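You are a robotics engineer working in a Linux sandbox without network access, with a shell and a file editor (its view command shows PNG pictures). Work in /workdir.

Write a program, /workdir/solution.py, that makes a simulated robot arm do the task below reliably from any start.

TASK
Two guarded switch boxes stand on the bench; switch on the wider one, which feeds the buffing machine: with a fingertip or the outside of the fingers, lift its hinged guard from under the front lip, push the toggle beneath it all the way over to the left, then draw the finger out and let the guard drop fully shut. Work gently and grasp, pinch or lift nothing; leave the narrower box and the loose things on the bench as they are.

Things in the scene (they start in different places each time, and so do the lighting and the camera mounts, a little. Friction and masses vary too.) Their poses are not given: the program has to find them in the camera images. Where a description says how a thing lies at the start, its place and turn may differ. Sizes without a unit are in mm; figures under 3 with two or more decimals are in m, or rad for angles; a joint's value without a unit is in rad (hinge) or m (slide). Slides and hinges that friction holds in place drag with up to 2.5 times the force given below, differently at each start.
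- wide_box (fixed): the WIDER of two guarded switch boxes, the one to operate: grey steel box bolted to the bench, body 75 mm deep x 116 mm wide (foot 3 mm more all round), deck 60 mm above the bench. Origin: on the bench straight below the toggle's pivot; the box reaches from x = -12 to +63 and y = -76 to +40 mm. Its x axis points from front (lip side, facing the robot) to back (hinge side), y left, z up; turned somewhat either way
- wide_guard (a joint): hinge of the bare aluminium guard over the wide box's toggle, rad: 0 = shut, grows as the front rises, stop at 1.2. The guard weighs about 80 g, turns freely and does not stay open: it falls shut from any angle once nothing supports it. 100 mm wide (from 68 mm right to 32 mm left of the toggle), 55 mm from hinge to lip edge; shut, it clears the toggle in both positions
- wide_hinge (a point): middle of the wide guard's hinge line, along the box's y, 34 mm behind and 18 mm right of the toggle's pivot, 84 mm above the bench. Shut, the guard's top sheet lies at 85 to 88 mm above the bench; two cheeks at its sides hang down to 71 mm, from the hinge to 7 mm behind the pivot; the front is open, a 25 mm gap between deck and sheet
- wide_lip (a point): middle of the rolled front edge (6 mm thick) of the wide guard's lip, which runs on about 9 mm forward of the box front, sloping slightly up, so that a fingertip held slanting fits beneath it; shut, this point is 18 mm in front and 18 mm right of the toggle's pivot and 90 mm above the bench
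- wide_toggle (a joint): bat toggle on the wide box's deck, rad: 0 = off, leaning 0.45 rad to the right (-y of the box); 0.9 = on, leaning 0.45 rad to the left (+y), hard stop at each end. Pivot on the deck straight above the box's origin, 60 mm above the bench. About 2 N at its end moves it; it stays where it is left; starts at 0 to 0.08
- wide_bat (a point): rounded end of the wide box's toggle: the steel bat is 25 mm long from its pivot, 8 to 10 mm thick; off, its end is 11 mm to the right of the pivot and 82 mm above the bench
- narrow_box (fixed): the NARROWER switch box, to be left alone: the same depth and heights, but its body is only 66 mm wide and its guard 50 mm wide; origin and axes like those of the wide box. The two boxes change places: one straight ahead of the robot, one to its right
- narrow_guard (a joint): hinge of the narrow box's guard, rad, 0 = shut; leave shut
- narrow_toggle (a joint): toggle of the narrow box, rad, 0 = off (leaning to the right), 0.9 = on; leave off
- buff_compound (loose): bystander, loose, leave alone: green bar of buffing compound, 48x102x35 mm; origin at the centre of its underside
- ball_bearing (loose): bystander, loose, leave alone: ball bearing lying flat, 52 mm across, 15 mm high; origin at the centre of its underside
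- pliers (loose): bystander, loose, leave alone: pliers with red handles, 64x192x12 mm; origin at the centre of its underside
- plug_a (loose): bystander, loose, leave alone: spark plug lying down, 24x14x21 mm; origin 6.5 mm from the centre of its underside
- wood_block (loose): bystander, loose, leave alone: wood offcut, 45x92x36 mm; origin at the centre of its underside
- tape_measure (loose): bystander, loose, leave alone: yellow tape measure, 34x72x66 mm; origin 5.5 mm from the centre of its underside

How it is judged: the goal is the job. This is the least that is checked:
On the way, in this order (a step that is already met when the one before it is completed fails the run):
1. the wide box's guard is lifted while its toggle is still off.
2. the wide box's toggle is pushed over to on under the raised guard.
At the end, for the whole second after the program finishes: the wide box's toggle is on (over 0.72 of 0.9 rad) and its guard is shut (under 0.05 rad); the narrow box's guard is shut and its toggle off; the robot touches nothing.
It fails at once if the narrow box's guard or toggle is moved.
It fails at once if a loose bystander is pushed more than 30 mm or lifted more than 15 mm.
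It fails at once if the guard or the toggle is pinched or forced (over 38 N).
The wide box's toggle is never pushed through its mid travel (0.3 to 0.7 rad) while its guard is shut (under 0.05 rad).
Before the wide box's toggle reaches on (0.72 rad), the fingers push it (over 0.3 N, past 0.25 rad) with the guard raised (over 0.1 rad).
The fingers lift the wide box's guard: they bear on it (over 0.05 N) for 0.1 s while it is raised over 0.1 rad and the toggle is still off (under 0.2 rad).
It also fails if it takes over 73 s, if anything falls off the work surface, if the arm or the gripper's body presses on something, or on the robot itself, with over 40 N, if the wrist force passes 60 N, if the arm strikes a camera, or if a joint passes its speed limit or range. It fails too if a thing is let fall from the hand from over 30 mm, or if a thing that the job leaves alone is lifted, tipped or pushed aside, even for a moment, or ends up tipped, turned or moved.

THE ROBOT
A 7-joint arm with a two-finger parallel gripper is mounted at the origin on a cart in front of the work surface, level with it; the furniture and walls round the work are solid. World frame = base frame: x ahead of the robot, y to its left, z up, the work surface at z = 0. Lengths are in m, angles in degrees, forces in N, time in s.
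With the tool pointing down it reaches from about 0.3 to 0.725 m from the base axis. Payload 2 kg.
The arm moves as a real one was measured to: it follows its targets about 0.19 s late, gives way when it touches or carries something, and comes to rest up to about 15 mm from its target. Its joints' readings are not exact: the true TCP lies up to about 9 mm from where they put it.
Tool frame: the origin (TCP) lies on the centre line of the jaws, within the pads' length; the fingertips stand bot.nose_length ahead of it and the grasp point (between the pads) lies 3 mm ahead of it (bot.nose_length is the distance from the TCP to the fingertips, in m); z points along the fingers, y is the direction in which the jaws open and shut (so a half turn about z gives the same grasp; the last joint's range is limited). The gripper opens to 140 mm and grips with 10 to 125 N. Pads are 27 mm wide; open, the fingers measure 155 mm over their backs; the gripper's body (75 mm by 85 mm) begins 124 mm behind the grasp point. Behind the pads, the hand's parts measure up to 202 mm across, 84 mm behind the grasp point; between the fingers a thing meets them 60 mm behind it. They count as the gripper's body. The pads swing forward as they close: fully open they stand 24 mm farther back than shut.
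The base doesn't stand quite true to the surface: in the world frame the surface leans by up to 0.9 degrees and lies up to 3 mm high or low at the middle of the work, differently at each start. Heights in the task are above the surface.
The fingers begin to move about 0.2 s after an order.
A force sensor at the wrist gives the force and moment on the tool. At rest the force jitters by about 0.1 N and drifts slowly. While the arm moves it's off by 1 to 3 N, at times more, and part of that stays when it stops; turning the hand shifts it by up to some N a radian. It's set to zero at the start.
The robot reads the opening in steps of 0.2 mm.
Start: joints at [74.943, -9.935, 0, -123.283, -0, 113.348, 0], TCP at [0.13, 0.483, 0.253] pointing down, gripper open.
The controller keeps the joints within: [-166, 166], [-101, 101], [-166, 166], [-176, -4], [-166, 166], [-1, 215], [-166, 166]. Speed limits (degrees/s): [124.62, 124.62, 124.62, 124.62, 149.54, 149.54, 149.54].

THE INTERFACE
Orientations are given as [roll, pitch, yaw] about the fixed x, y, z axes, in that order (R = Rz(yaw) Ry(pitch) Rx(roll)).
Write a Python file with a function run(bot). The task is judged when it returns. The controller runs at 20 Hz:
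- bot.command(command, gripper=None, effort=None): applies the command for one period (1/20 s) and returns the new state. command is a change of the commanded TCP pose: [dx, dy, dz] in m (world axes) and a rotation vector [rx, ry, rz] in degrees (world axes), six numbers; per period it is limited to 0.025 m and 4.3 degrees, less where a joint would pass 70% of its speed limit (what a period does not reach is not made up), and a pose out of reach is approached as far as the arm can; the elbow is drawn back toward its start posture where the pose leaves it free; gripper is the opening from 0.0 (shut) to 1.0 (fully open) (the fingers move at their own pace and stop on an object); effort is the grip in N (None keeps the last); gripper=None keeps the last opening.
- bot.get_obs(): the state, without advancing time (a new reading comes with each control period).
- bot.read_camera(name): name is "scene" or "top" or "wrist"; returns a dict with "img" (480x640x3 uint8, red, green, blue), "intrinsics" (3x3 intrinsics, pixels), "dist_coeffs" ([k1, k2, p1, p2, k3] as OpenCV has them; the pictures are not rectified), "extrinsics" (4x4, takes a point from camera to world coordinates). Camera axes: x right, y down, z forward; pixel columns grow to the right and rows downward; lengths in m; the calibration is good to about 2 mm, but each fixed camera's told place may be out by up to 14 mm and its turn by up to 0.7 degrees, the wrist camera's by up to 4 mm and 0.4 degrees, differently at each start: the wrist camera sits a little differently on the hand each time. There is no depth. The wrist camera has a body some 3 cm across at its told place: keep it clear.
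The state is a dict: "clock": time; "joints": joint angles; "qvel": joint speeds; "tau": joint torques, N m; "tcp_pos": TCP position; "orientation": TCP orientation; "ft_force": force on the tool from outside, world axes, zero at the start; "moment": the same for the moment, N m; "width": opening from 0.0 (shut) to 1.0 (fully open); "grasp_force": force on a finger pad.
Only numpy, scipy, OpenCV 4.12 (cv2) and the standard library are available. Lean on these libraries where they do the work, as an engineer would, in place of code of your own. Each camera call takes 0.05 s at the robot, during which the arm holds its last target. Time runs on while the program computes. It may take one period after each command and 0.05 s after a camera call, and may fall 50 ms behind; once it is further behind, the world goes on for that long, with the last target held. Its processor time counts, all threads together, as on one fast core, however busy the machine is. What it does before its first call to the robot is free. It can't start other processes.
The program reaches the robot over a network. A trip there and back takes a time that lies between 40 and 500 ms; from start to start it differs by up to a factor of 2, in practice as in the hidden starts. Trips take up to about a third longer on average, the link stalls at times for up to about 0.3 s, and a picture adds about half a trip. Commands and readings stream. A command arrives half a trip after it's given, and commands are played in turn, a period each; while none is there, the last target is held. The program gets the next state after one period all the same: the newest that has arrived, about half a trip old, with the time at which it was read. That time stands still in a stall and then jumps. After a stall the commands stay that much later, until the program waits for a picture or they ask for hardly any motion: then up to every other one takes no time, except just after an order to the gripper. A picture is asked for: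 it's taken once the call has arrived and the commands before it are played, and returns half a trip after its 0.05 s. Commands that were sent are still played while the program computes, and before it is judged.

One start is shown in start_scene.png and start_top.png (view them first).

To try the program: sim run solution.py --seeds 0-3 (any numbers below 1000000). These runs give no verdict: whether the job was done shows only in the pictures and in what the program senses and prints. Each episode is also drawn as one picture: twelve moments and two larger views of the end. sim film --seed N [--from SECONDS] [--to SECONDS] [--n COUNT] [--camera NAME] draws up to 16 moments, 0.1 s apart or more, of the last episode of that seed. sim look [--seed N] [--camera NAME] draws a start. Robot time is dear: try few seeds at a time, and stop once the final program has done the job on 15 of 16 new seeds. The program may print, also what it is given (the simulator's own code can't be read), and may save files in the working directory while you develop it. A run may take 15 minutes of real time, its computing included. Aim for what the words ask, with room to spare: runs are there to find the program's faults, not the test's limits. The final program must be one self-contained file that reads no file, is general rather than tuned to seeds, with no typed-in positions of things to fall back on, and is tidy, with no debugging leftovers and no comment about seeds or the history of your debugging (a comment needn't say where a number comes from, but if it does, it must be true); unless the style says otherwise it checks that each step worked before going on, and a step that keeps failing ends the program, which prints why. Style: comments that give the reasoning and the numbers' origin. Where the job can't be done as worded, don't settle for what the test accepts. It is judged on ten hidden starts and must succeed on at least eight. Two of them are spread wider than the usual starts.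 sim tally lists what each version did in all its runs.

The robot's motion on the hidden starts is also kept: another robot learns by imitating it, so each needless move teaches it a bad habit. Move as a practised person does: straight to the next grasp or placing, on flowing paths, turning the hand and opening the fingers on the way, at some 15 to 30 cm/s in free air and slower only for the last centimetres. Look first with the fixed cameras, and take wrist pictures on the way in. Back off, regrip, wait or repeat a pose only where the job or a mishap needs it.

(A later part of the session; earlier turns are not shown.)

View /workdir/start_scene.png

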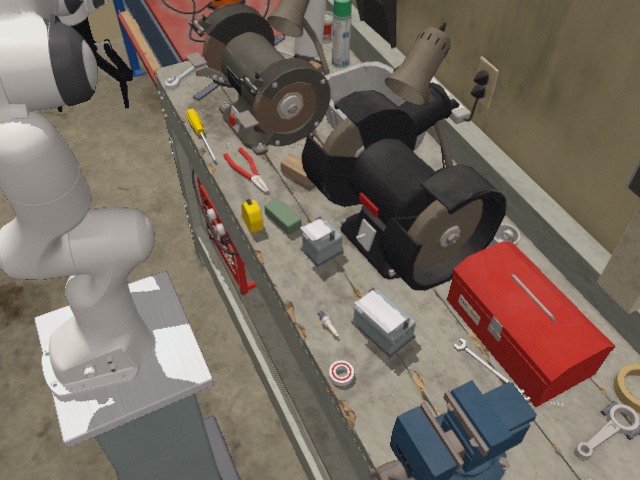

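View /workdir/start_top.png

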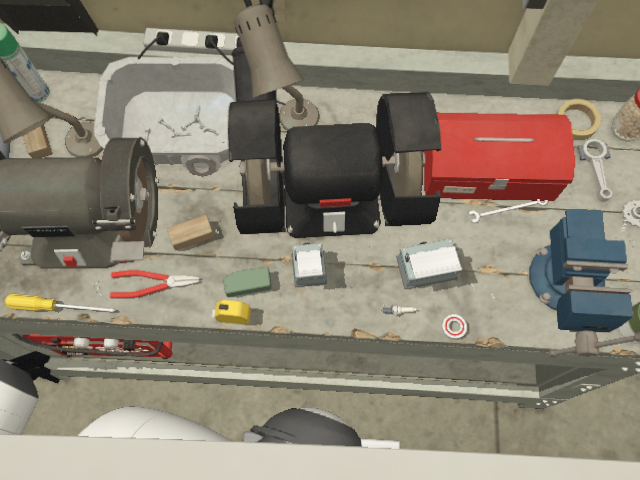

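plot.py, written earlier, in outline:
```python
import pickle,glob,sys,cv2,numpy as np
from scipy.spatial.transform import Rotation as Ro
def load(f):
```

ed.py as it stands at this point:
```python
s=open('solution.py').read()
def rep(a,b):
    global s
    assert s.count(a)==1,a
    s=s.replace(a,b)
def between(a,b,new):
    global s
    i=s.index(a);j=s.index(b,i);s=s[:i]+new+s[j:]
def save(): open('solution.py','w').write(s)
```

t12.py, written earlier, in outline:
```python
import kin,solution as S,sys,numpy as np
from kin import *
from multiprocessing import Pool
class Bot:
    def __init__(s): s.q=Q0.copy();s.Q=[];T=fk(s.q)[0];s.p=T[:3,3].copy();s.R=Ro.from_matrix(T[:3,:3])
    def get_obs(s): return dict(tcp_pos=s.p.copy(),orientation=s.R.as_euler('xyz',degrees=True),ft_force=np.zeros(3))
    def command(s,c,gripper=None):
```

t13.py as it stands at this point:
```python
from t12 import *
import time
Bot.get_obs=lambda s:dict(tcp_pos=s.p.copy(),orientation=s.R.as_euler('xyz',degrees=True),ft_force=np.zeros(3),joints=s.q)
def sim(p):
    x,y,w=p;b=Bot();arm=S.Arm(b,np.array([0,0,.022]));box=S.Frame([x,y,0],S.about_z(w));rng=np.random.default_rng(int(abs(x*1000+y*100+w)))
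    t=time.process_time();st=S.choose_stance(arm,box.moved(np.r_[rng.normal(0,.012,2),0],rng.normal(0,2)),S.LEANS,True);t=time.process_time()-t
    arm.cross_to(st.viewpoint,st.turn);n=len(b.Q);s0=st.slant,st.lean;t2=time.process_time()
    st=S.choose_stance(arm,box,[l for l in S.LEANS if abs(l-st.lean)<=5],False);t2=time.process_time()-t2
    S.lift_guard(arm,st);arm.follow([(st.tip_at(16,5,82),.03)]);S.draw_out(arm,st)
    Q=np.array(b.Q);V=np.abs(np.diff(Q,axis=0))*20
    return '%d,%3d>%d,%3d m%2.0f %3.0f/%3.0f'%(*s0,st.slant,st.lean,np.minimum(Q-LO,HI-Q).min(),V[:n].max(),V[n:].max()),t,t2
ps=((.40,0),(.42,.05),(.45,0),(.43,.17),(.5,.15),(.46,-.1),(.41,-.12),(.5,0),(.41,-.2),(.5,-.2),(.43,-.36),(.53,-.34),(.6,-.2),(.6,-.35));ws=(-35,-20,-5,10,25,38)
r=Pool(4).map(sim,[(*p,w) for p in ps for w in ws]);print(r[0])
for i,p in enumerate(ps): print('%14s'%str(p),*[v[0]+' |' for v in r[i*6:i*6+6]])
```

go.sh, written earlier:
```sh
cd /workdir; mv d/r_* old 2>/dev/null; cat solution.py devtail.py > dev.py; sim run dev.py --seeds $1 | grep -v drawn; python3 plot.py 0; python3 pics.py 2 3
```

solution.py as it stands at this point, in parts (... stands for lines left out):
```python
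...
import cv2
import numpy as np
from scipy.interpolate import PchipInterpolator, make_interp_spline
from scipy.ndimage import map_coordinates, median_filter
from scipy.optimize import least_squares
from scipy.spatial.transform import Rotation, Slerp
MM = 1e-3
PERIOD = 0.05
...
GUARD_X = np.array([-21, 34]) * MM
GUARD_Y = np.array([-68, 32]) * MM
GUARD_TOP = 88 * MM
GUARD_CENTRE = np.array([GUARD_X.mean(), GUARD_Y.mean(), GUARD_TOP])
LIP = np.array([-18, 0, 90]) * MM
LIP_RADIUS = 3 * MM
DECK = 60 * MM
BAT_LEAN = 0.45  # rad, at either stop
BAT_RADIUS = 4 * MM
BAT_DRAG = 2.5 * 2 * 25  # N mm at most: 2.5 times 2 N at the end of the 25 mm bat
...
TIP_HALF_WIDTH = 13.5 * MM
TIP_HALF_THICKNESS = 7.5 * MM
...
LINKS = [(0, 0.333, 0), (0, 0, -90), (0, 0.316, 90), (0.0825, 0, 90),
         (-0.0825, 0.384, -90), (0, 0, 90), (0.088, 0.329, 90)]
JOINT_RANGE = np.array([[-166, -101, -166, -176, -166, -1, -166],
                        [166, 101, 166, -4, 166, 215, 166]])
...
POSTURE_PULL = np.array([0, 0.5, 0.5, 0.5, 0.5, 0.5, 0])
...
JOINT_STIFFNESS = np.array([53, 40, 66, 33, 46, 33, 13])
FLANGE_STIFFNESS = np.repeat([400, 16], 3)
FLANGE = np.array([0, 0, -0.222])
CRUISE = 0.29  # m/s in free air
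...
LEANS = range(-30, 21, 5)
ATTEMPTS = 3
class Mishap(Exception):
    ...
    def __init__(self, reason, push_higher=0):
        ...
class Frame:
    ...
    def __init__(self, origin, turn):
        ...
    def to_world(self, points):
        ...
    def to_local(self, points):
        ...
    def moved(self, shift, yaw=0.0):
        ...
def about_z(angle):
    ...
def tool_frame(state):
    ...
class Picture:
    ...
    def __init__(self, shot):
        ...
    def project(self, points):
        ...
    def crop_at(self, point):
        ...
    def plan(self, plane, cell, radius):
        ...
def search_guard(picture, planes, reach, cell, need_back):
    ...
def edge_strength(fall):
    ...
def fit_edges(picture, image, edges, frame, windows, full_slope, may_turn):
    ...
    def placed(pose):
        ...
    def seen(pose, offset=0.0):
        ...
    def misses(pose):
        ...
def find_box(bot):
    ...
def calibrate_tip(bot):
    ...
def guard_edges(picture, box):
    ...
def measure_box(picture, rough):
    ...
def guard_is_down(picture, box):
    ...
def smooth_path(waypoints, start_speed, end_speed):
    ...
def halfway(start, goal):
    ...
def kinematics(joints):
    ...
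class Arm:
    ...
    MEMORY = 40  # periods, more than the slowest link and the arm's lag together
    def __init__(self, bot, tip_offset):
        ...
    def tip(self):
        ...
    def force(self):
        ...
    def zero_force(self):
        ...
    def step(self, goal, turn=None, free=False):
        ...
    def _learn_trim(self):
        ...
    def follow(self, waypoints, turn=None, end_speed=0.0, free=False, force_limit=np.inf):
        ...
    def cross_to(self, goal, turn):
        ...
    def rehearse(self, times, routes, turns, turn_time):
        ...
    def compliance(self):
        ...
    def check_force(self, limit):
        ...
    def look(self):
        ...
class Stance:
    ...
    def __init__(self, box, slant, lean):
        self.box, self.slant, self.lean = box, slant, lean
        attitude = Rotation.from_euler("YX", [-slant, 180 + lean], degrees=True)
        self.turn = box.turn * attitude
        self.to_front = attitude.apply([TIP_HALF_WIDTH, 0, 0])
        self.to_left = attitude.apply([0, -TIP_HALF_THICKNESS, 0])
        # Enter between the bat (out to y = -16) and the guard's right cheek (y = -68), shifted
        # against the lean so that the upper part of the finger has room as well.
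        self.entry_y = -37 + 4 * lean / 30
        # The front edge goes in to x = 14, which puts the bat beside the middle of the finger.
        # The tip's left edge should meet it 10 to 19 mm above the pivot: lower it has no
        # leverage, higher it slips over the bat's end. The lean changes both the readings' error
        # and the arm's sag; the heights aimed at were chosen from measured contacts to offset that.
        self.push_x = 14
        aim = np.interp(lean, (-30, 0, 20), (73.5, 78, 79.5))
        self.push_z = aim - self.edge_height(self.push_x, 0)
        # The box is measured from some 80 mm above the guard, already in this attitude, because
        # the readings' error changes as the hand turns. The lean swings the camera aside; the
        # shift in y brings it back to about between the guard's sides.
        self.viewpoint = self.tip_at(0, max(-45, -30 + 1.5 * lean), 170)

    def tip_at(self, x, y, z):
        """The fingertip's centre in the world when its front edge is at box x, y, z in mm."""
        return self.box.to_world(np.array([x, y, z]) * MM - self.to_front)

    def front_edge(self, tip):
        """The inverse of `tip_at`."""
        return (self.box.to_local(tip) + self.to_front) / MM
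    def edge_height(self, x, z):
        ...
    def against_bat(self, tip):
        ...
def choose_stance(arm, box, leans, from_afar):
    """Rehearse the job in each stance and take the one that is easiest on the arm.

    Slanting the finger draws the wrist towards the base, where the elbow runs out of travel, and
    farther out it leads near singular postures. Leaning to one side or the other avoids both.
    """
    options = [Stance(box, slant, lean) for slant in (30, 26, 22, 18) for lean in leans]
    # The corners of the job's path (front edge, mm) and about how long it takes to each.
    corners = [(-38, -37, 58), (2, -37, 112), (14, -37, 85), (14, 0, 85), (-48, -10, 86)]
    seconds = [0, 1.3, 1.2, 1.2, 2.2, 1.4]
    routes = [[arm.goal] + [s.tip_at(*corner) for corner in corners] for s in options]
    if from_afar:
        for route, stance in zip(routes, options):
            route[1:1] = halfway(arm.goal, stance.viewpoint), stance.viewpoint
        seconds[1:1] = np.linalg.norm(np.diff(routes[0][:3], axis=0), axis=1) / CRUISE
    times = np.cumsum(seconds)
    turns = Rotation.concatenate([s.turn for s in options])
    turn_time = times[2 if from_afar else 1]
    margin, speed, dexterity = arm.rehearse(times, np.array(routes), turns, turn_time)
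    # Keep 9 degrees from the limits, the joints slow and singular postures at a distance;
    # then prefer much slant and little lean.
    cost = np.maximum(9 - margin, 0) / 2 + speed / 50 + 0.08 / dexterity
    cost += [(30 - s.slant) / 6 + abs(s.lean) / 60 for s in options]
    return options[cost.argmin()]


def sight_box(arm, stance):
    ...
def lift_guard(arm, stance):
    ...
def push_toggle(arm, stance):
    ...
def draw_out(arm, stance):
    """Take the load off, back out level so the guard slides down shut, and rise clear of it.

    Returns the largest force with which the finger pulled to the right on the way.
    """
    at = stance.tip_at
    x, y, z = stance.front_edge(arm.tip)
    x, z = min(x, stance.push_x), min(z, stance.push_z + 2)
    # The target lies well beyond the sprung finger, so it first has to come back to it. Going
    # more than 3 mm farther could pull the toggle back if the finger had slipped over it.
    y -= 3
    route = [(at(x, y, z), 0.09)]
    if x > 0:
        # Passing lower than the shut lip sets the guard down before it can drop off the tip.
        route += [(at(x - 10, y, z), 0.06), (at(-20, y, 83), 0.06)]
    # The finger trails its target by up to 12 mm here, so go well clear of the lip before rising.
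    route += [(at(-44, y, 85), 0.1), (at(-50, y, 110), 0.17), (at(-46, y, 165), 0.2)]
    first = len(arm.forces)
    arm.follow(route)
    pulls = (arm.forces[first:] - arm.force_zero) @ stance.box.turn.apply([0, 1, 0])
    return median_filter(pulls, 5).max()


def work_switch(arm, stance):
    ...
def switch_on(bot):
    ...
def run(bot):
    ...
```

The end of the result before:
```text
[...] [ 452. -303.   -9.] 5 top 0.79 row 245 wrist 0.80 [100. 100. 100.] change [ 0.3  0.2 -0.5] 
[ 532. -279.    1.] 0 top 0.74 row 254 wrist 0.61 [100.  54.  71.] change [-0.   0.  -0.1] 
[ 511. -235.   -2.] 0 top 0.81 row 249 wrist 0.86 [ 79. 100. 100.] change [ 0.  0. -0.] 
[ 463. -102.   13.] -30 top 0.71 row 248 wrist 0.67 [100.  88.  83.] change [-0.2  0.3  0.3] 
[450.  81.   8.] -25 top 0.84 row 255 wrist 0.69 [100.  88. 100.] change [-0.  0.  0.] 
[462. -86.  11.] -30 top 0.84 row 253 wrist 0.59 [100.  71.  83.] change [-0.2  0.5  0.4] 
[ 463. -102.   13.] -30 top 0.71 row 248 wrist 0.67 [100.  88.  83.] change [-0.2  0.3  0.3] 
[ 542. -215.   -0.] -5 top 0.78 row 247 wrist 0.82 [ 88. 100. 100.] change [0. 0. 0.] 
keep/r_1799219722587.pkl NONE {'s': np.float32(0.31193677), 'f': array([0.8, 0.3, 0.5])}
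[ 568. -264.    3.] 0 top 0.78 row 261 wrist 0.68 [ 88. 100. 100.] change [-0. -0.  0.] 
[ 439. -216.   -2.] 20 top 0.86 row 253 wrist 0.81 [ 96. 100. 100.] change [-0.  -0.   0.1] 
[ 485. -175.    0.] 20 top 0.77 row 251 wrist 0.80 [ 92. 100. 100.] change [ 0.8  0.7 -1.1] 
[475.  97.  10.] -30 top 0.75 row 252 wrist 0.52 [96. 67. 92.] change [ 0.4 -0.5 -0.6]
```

```bash
cd /workdir && cat > t24.py <<'E'
from plot import *
from solution import *
for f in sum([sorted(glob.glob(g+'/r_*')) for g in sys.argv[1:]],[]):
    d=load(f);p=d['pics'][2];c=Picture(p[1]);t=tool_frame(p[2]);box=Frame(d['O'],about_z(d['yaw']))
    row=c.project(t.to_world(d['off']-[.0145,0,0])[None])[0,1];xs=np.arange(-30,90)
    v=[np.interp(row,c.project(box.to_world(np.array([(x,y,88) for x in xs])*MM))[:,1],xs) for y in(-68,32)]
    print((d['O']*1000).round(),d['t'],d['s'],'visible to x',np.round(v),'front edge',Stance(box,d['t'],d['s']).front_edge(t.to_world(d['off'])).round())
E
python3 t24.py k2 tch
```

```text
[467.  64.   3.] 30 -30 visible to x [  2. -12.] front edge [-32. -42. 166.]
[452.  32.   8.] 26 -30 visible to x [36. 23.] front edge [  8. -36. 160.]
[ 458. -316.    3.] 30 0 visible to x [23. 33.] front edge [-10. -30. 167.]
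[ 486. -176.    2.] 30 20 visible to x [13. 26.] front edge [-11.  17. 168.]
[458.  26.  11.] 26 -30 visible to x [ 7. -4.] front edge [-11. -53. 158.]
[ 501. -302.   -3.] 30 10 visible to x [12. 28.] front edge [-19. -11. 173.]
[465. 135.   7.] 30 -20 visible to x [26. 24.] front edge [ -6. -26. 166.]
[468.  71.  -3.] 30 -25 visible to x [ -2. -16.] front edge [-42. -40. 172.]
[ 459. -271.    3.] 30 20 visible to x [20. 31.] front edge [ -8. -17. 167.]
[464.  65.   6.] 30 -30 visible to x [  2. -13.] front edge [-29. -44. 163.]
[472. -14.   4.] 30 -30 visible to x [35. 21.] front edge [ -2. -37. 168.]
[469.  64.  10.] 30 -25 visible to x [27. 13.] front edge [ -6. -44. 164.]
[449.  81.   6.] 30 -20 visible to x [19. 11.] front edge [-12. -48. 163.]
[ 486. -176.    2.] 30 20 visible to x [13. 26.] front edge [-11.  17. 168.]
[ 463. -201.   -6.] 30 5 visible to x [32. 37.] front edge [-10. -24. 175.]
```

```bash
cd /workdir && cat > e.py <<'E'
from ed import *
import ed
ed.between("        # The box is measured from some 80","\n    def tip_at","""        # The box is measured from some 80 mm above the guard, already in this attitude, because
        # the readings' error changes as the hand turns. At x = 6 the finger leaves the guard's
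        # front half in view even if the fixed camera was 3 cm out. The lean swings the camera
        # aside; the shift in y brings it back to about between the guard's sides.
        self.viewpoint = self.tip_at(6, max(-45, -30 + 1.5 * lean), 170)
""")
ed.rep("(at(-46, y, 165), 0.2)","(at(-40, y, 165), 0.2)")
save()
E
python3 e.py; sh go.sh 104,109,11,12,107
```

View /workdir/d/m.png

View /workdir/d/fp.png

View /workdir/d/m2.png

```text
seed 104: ran (15.03 s, 0.39 s of it while the program computed)
  peaks (forces smoothed over 0.04 s; joint_speed as a share of its limit): {'wrist_N': 11.84, 'joint_speed': 0.28}
  printed:
    box [0.46  0.072 0.007] -5 30 -25 lag 9 cal [ 0.9  0.9 20.1]
    lift_guard 3.9; push_toggle 8.4; Toggle on its stop: 9.4 N at 16 mm above the pivot, -0.6 mm from the expected place.
    draw_out 10.5; pull 0.0
    The wide box is switched on and its guard is shut.
seed 109: ran (19.47 s, 0.33 s of it while the program computed)
  peaks (forces smoothed over 0.04 s; joint_speed as a share of its limit): {'wrist_N': 26.33, 'joint_speed': 0.42}
  printed:
    box [ 0.458 -0.271  0.004] -19 30 20 lag 10 cal [-1.9 -3.6 20.1]
    lift_guard 5.3; push_toggle 9.2; Toggle on its stop: 19.2 N at 16 mm above the pivot, -2.4 mm from the expected place.
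    draw_out 14.1; pull 0.4
    The wide box is switched on and its guard is shut.
seed 11: ran (14.58 s, 0.4 s of it while the program computed)
  peaks (forces smoothed over 0.04 s; joint_speed as a share of its limit): {'wrist_N': 13.18, 'joint_speed': 0.25}
  printed:
    box [0.467 0.063 0.002] 5 30 -30 lag 8 cal [ 2.2 -1.4 22.1]
    lift_guard 4.0; push_toggle 7.8; Toggle on its stop: 10.7 N at 15 mm above the pivot, +0.6 mm from the expected place.
    draw_out 10.1; pull 0.1
    The wide box is switched on and its guard is shut.
seed 12: ran (17.51 s, 0.29 s of it while the program computed)
  peaks (forces smoothed over 0.04 s; joint_speed as a share of its limit): {'wrist_N': 16.76, 'joint_speed': 0.43}
  printed:
    box [ 0.485 -0.176  0.002] 2 30 20 lag 12 cal [-1.9  0.7 18.3]
    lift_guard 5.1; push_toggle 8.9; Toggle on its stop: 13.9 N at 18 mm above the pivot, -0.6 mm from the expected place.
    draw_out 12.4; pull 0.4
    The wide box is switched on and its guard is shut.
seed 107: ran (17.42 s, 0.31 s of it while the program computed)
  peaks (forces smoothed over 0.04 s; joint_speed as a share of its limit): {'wrist_N': 16.62, 'joint_speed': 0.53}
  printed:
    box [ 0.501 -0.106 -0.006] 12 30 20 lag 11 cal [-1.3 -0.7 22.4]
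    lift_guard 4.8; push_toggle 8.7; Toggle on its stop: 14.4 N at 20 mm above the pivot, -3.0 mm from the expected place.
    draw_out 12.4; pull 0.5
    The wide box is switched on and its guard is shut.
5 run
```

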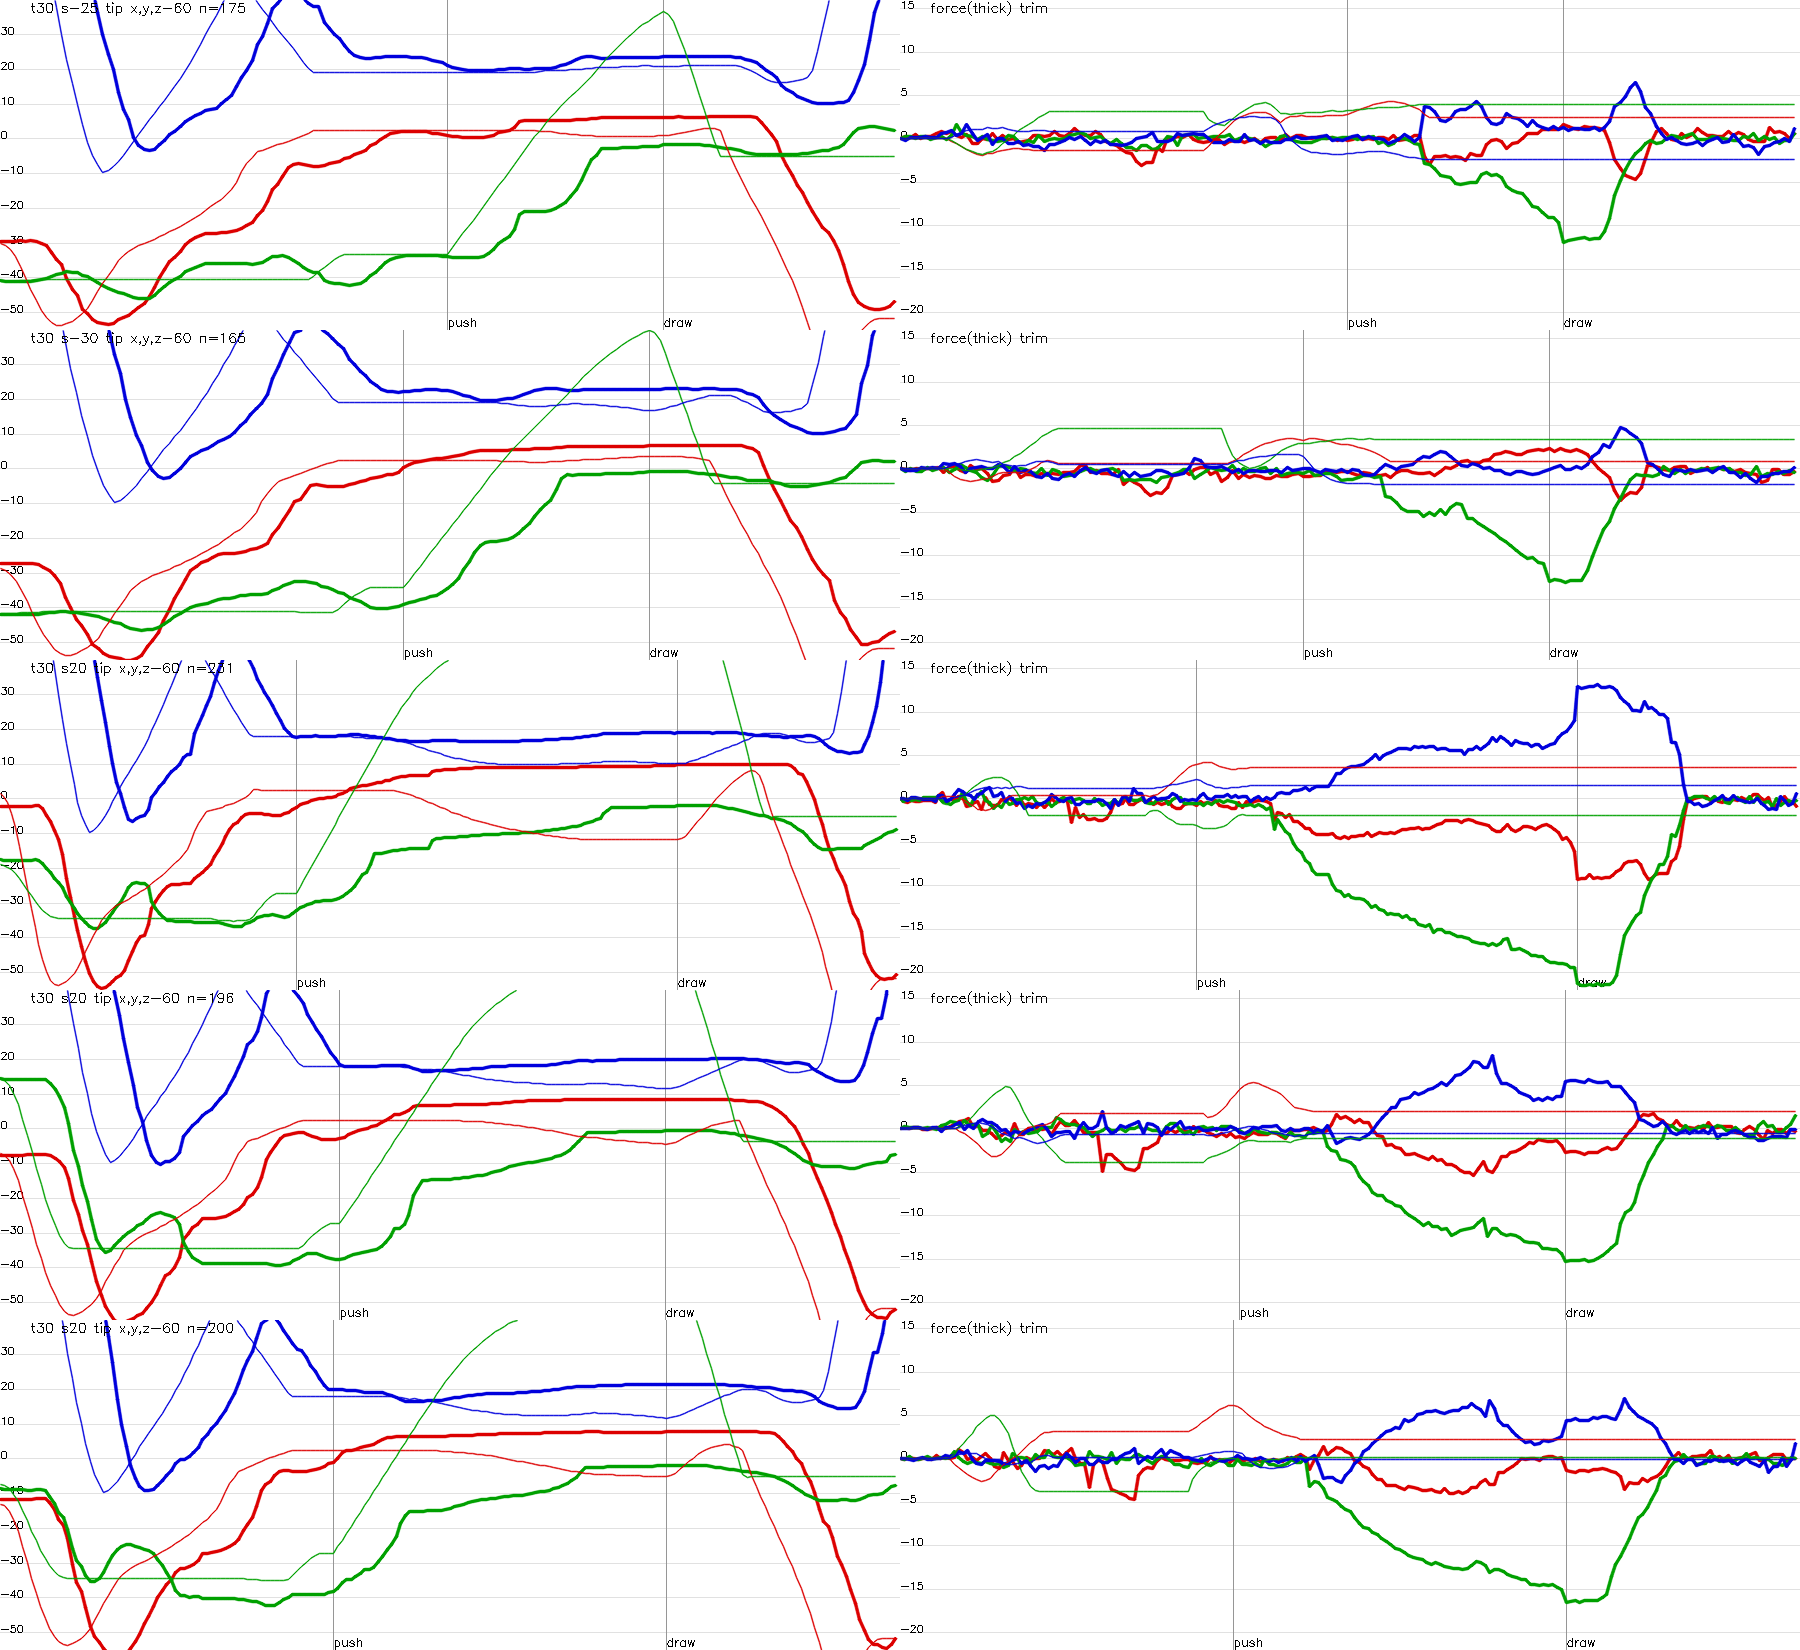

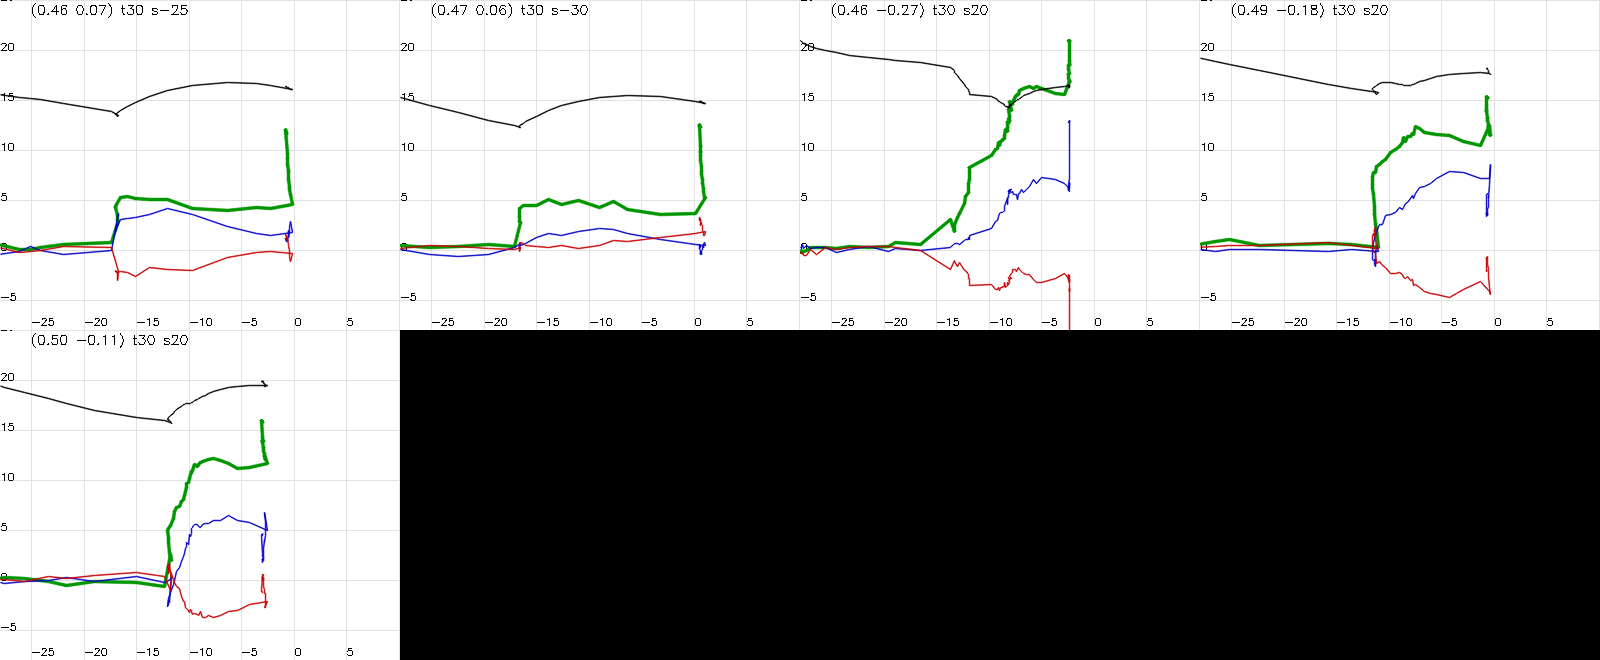

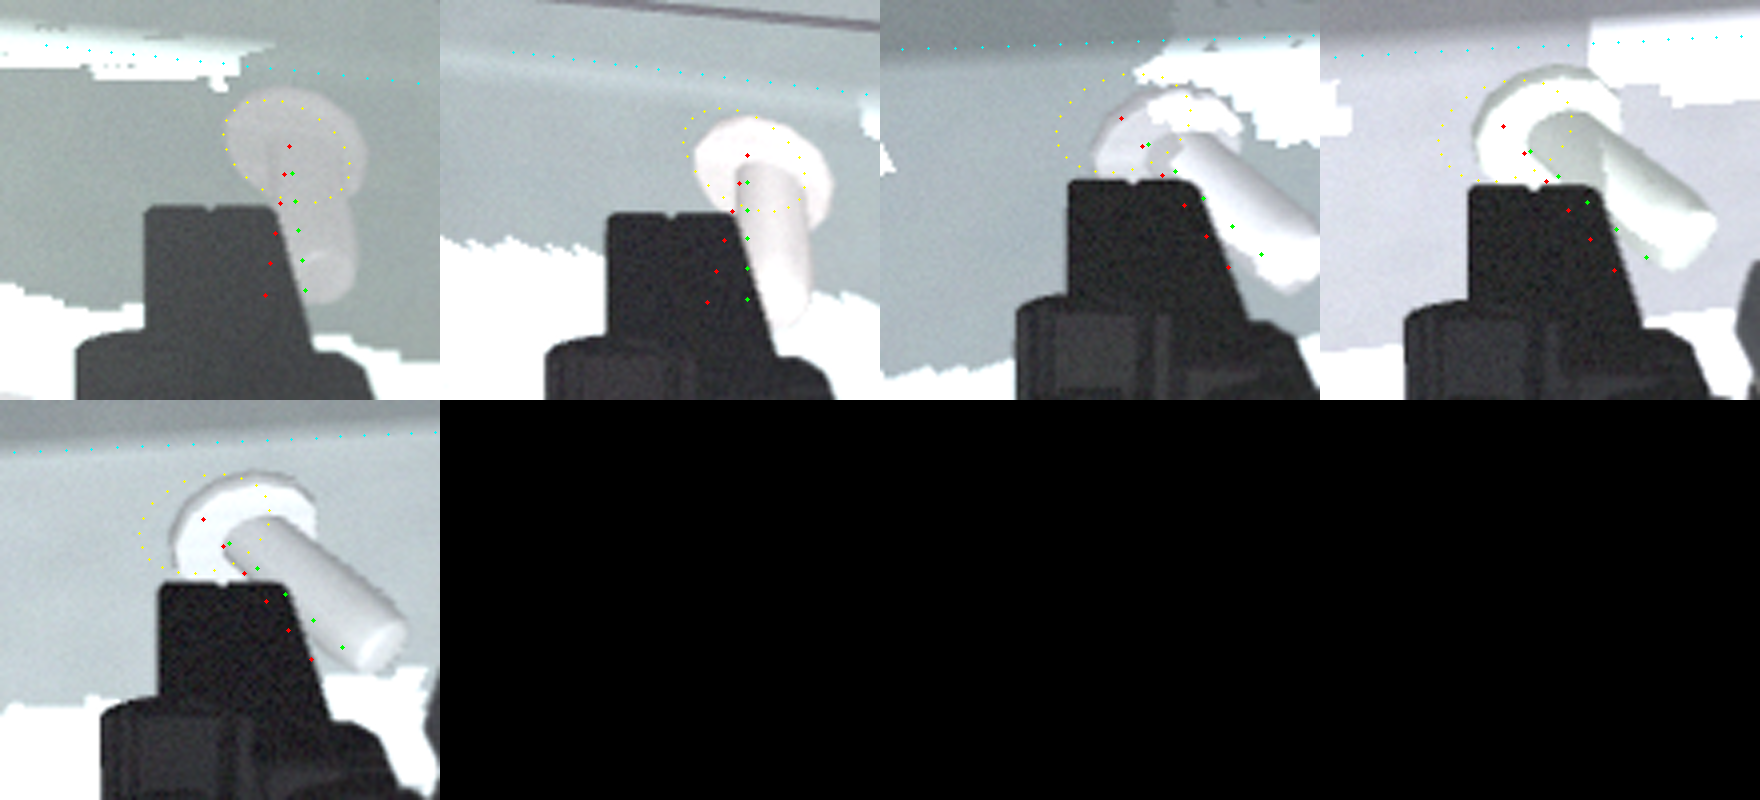

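```bash
cd /workdir && cat > t25.py <<'E'
from t12 import *
Bot.get_obs=lambda s:dict(tcp_pos=s.p.copy(),orientation=s.R.as_euler('xyz',degrees=True),ft_force=np.zeros(3),joints=s.q)
np.set_printoptions(precision=1,suppress=True,linewidth=200)
re=S.Arm.rehearse;R={}
def r(*a): R['r']=re(*a);return R['r']
S.Arm.rehearse=r
for x,y,w in((.458,-.271,-19),(.485,-.176,2),(.501,-.106,12),(.501,-.302,-12),(.439,-.216,4)):
    arm=S.Arm(Bot(),np.array([0,0,.022]));S.choose_stance(arm,S.Frame([x,y,0],S.about_z(w)),S.LEANS,True)
    m,s,d=(v.reshape(4,-1) for v in R['r']);print(x,y,w)
    c=np.maximum(9-m,0)/2+s/50+.08/d+np.array([0,4,8,12])[:,None]/6+np.abs(list(S.LEANS))/60
    for i in range(3): print('  ',c[i].clip(0,99),m[i].round())
E
python3 t25.py
```

```text
0.458 -0.271 -19
   [ 2.2  2.2  2.8  4.7 25.5  7.1  5.2  3.2  2.5  2.3  2.1] [15. 14. 13. 12. -9.  4.  6.  8. 11. 12. 13.]
   [2.7 2.8 3.1 4.1 7.2 4.4 3.6 3.4 3.3 4.2 3.2] [17. 16. 15. 13.  9.  7.  9. 13. 15. 15. 15.]
   [3.3 3.3 3.4 3.7 3.7 3.5 3.8 3.9 3.9 4.1 4.5] [19. 17. 15. 13. 11. 11. 13. 16. 18. 18. 18.]
0.485 -0.176 2
   [ 2.9  3.4  6.9 14.1  7.2  5.3  3.2  2.5  2.5  2.4  2.1] [12. 12. 12.  1.  2.  5.  8. 12. 16. 16. 17.]
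   [ 3.2  3.6  5.5 99.   5.5  4.1  3.1  2.9  2.9  3.2  3.3] [   13.    14.    14. -3418.     5.     8.    11.    15.    19.    19.    20.]
   [3.6 3.9 4.4 5.3 3.7 3.8 3.6 3.6 3.8 4.3 7. ] [14. 14. 12.  9.  9. 11. 14. 18. 22. 22. 23.]
0.501 -0.106 12
   [ 3.1  3.9 11.9 10.3  7.3  5.2  2.9  2.5  2.8  2.7  2.2] [12. 12. 10.  0.  2.  5.  8. 13. 17. 18. 19.]
   [ 3.4  4.   7.  12.9  5.8  4.1  2.9  2.9  3.1  3.6  4.3] [13. 13. 14.  6.  5.  8. 12. 16. 20. 21. 22.]
   [3.7 4.1 4.9 6.4 4.1 3.7 3.5 3.6 3.7 3.8 4.2] [13. 13. 10.  7.  8. 11. 14. 18. 22. 24. 24.]
0.501 -0.302 -12
   [ 2.4  2.6  3.8  9.5 79.1  6.9  3.5  2.5  2.2  2.2  2.2] [ 17.  17.  16.  16. -40.  16.  16.  17.  17.  17.  18.]
   [ 2.9  3.   3.8  5.5 38.9  8.8  6.6  8.5  7.9  4.4  3.6] [20. 20. 19. 19. 17. 19. 19. 20. 20. 20. 21.]
   [3.4 3.4 3.7 3.8 4.6 4.6 3.9 3.6 3.6 4.2 7. ] [23. 23. 22. 22. 21. 22. 22. 22. 23. 23. 23.]
0.439 -0.216 4
   [ 4.5  9.  15.9  8.9  7.8  5.7  3.2  2.3  2.5  2.5  2. ] [ 7.  7. -5. -3. -1.  3.  7. 12. 14. 15. 16.]
   [ 3.8  6.2 65.1  8.7  6.9  4.9  2.8  2.7  2.9  3.2  3.2] [  9.  10. -71.  -1.   2.   5.  10.  15.  17.  18.  19.]
   [ 4.2  5.3 12.1  7.9  5.8  4.   3.4  3.5  3.7  5.   6.6] [ 9.  9.  2.  2.  5.  8. 12. 17. 20. 21. 22.]
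```

```bash
cd /workdir && cp solution.py s_v16.py && cat > e.py <<'E'
from ed import *
import ed
ed.rep("""    # then prefer much slant and little lean.
""","""    # then prefer much slant and little lean. Pointing left costs extra: the tip then works its
    # way down the bat, and the push was measured to take two to three times the force.
""")
ed.rep("abs(s.lean) / 60 for s in options]","max(-s.lean / 60, s.lean / 20) for s in options]")
ed.rep("(73.5, 78, 79.5)","(73.5, 78, 80.5)")
save()
E
python3 e.py; sh go.sh 109,12,107,22
```

View /workdir/d/fp.png

View /workdir/d/m2.png

```text
seed 109: ran (17.82 s, 0.33 s of it while the program computed)
  peaks (forces smoothed over 0.04 s; joint_speed as a share of its limit): {'wrist_N': 13.67, 'joint_speed': 0.33}
  printed:
    box [ 0.456 -0.272  0.009] -19 30 -30 lag 10 cal [-1.9 -3.6 20.1]
    lift_guard 5.5; push_toggle 10.4; Toggle on its stop: 10.9 N at 15 mm above the pivot, +1.5 mm from the expected place.
    draw_out 12.9; pull 0.4
    The wide box is switched on and its guard is shut.
seed 12: ran (16.42 s, 0.4 s of it while the program computed)
  peaks (forces smoothed over 0.04 s; joint_speed as a share of its limit): {'wrist_N': 14.23, 'joint_speed': 0.49}
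  printed:
    box [ 0.482 -0.173  0.01 ] 1 30 -30 lag 12 cal [-1.9  0.7 18.3]
    lift_guard 5.2; push_toggle 9.0; Toggle on its stop: 11.6 N at 14 mm above the pivot, +0.9 mm from the expected place.
    draw_out 11.6; pull 0.5
    The wide box is switched on and its guard is shut.
seed 107: ran (16.43 s, 0.38 s of it while the program computed)
  peaks (forces smoothed over 0.04 s; joint_speed as a share of its limit): {'wrist_N': 13.71, 'joint_speed': 0.46}
  printed:
    box [ 0.501 -0.107 -0.003] 12 30 5 lag 12 cal [-1.3 -0.7 22.4]
    lift_guard 4.9; push_toggle 8.6; Toggle on its stop: 11.1 N at 20 mm above the pivot, +0.8 mm from the expected place.
    draw_out 11.5; pull 0.4
    The wide box is switched on and its guard is shut.
seed 22: ran (16.48 s, 0.35 s of it while the program computed)
  peaks (forces smoothed over 0.04 s; joint_speed as a share of its limit): {'wrist_N': 13.57, 'joint_speed': 0.4}
  printed:
    box [ 0.496 -0.303  0.004] -11 30 -30 lag 9 cal [ 0.2 -0.6 22.2]
    lift_guard 5.4; push_toggle 9.2; Toggle on its stop: 10.8 N at 15 mm above the pivot, +1.2 mm from the expected place.
    draw_out 11.8; pull 0.5
    The wide box is switched on and its guard is shut.
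4 run
```

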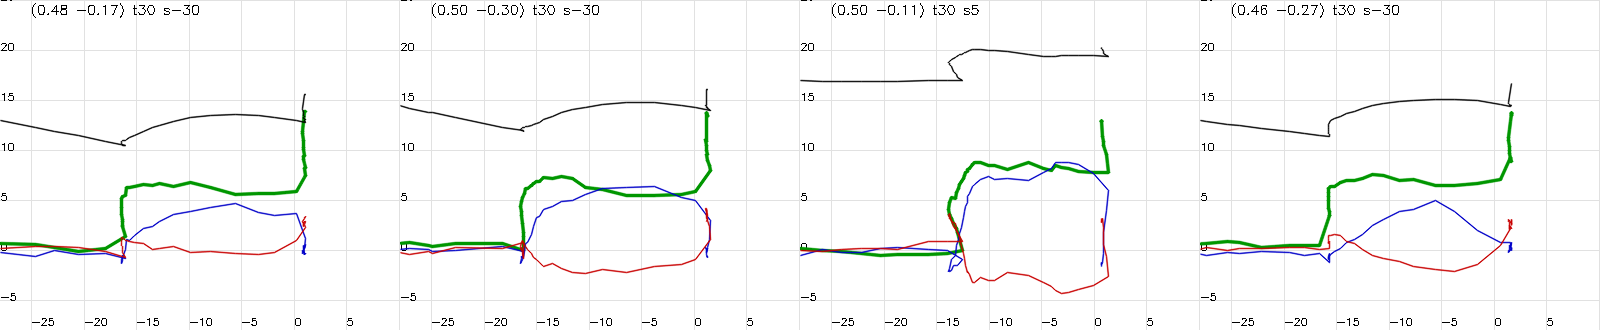

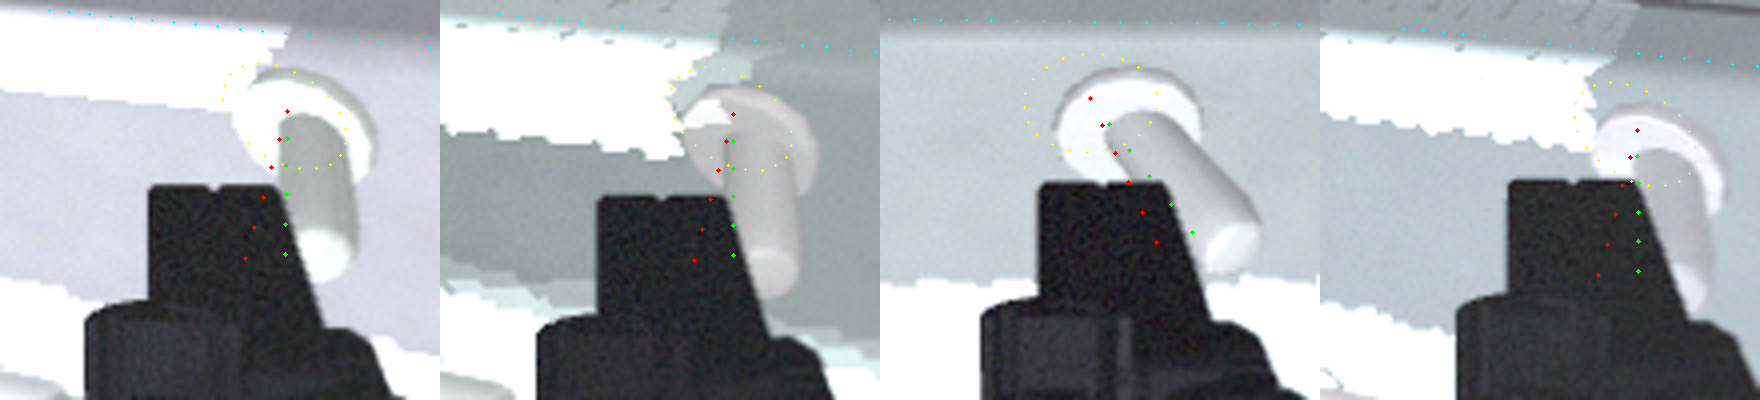

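```bash
cd /workdir && sed -i 's/measured to take two to three times the force/measured to take about twice the force/' solution.py && python3 t13.py; sim film --seed 12 --camera wrist --from 6.8 --to 13.4 --n 4; cp $(ls -t pics/part_* | head -1) d/w.png
```

View /workdir/d/w.png

```text
('30,-20>30,-20 m11  48/ 27', 0.121595465, 0.049832831999999966)
      (0.4, 0) 30,-20>30,-20 m11  48/ 27 | 30,-30>30,-30 m 9  42/ 30 | 18,-30>18,-30 m 7  33/ 30 | 18, 20>18, 20 m 4  35/ 34 | 30, 15>30, 20 m 8  36/ 36 | 30,  5>30, 10 m 7  40/ 33 |
  (0.42, 0.05) 30,-15>30,-10 m 9  48/ 29 | 30,-20>30,-20 m 9  45/ 27 | 30,-30>30,-30 m 8  41/ 30 | 18, 20>18, 20 m 4  29/ 35 | 22, 20>30, 20 m 5  33/ 41 | 30, 15>30, 15 m11  39/ 37 |
     (0.45, 0) 30,-15>30,-15 m14  43/ 25 | 30,-30>30,-25 m13  36/ 27 | 30,-30>30,-30 m 7  36/ 40 | 18,-30>18,-30 m 7  31/ 35 | 30, 10>30, 15 m10  35/ 43 | 30,  5>30,  5 m 9  38/ 40 |
  (0.43, 0.17) 30, -5>30, -5 m19  65/ 24 | 30,-15>30,-10 m15  51/ 26 | 30,-25>30,-25 m20  54/ 24 | 30,-30>30,-25 m10  47/ 34 | 26,-30>26,-30 m 7  42/ 44 | 30, 15>30, 15 m 6  42/ 47 |
   (0.5, 0.15) 30,-10>30,-10 m31  55/ 19 | 30,-15>30,-15 m26  51/ 24 | 30,-25>30,-20 m23  46/ 27 | 30,-30>30,-25 m18  48/ 35 | 30,-25>30,-25 m11  48/ 62 | 30,  5>30,  5 m10  38/ 66 |
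  (0.46, -0.1) 30,-25>30,-25 m19  36/ 25 | 30,-30>30,-25 m 9  32/ 36 | 22,-30>26,-30 m 7  33/ 52 | 30, 15>30, 10 m 6  32/ 47 | 30,  0>30,  0 m 7  35/ 47 | 30,  0>30,  0 m16  39/ 43 |
 (0.41, -0.12) 30,-30>30,-30 m13  39/ 27 | 22,-30>22,-30 m 8  32/ 31 | 22, 20>22, 20 m 6  36/ 33 | 30, 15>30, 15 m 7  38/ 37 | 30, 10>30,  5 m 8  35/ 32 | 30,  0>30,  0 m12  40/ 33 |
      (0.5, 0) 30,-20>30,-15 m22  38/ 25 | 30,-30>30,-25 m22  37/ 26 | 30,-30>30,-25 m14  38/ 38 | 30,-30>30,-30 m 8  42/ 53 | 30,  5>30,  5 m 8  33/ 56 | 30,  0>30,  0 m12  36/ 51 |
  (0.41, -0.2) 30,-30>30,-25 m 8  33/ 35 | 30,-30>22,-30 m 7  35/ 37 | 30, 15>30, 15 m 7  38/ 42 | 30,  0>30,  5 m 8  36/ 42 | 30,  0>30,  0 m11  36/ 38 | 30, -5>30, -5 m14  38/ 40 |
   (0.5, -0.2) 30,-30>30,-25 m24  28/ 28 | 30,-30>30,-25 m17  30/ 43 | 30,-30>30,-30 m12  40/ 61 | 30,  5>30, 10 m19  38/ 61 | 30,  0>30,  0 m22  48/ 59 | 30,  0>30, -5 m22  48/ 51 |
 (0.43, -0.36) 30,-30>30,-25 m19  33/ 46 | 30,-30>30,-30 m16  36/ 64 | 30,  0>30,  0 m14  43/ 62 | 30,  0>30,  0 m17  55/ 48 | 30,-10>30, -5 m16  56/ 41 | 30,-15>30,-10 m17  59/ 37 |
 (0.53, -0.34) 30,-30>30,-25 m29  28/ 32 | 30,-30>30,-30 m23  32/ 43 | 30,-30>30,-30 m20  34/ 79 | 30,  0>30,  0 m22 153/ 41 | 30,-15>30,-10 m20  95/ 43 | 30,-25>30,-20 m19  80/ 45 |
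   (0.6, -0.2) 30,-25>30,-20 m33  25/ 25 | 30,-30>30,-25 m31  26/ 32 | 30,-30>30,-30 m26  31/ 44 | 26, -5>30,  0 m24  61/ 76 | 22,  0>30,  0 m29  62/ 40 | 30,-20>30,-15 m20  81/ 57 |
  (0.6, -0.35) 30,-30>30,-25 m33  27/ 26 | 30,-30>30,-25 m28  28/ 41 | 30,-25>30,-20 m22  29/267 | 26,-30>30,-25 m17  30/230 | 22,  0>30,  0 m30  66/ 24 | 30,-30>30,-25 m19 118/ 39 |
picture: /workdir/pics/part_13_12.png
```

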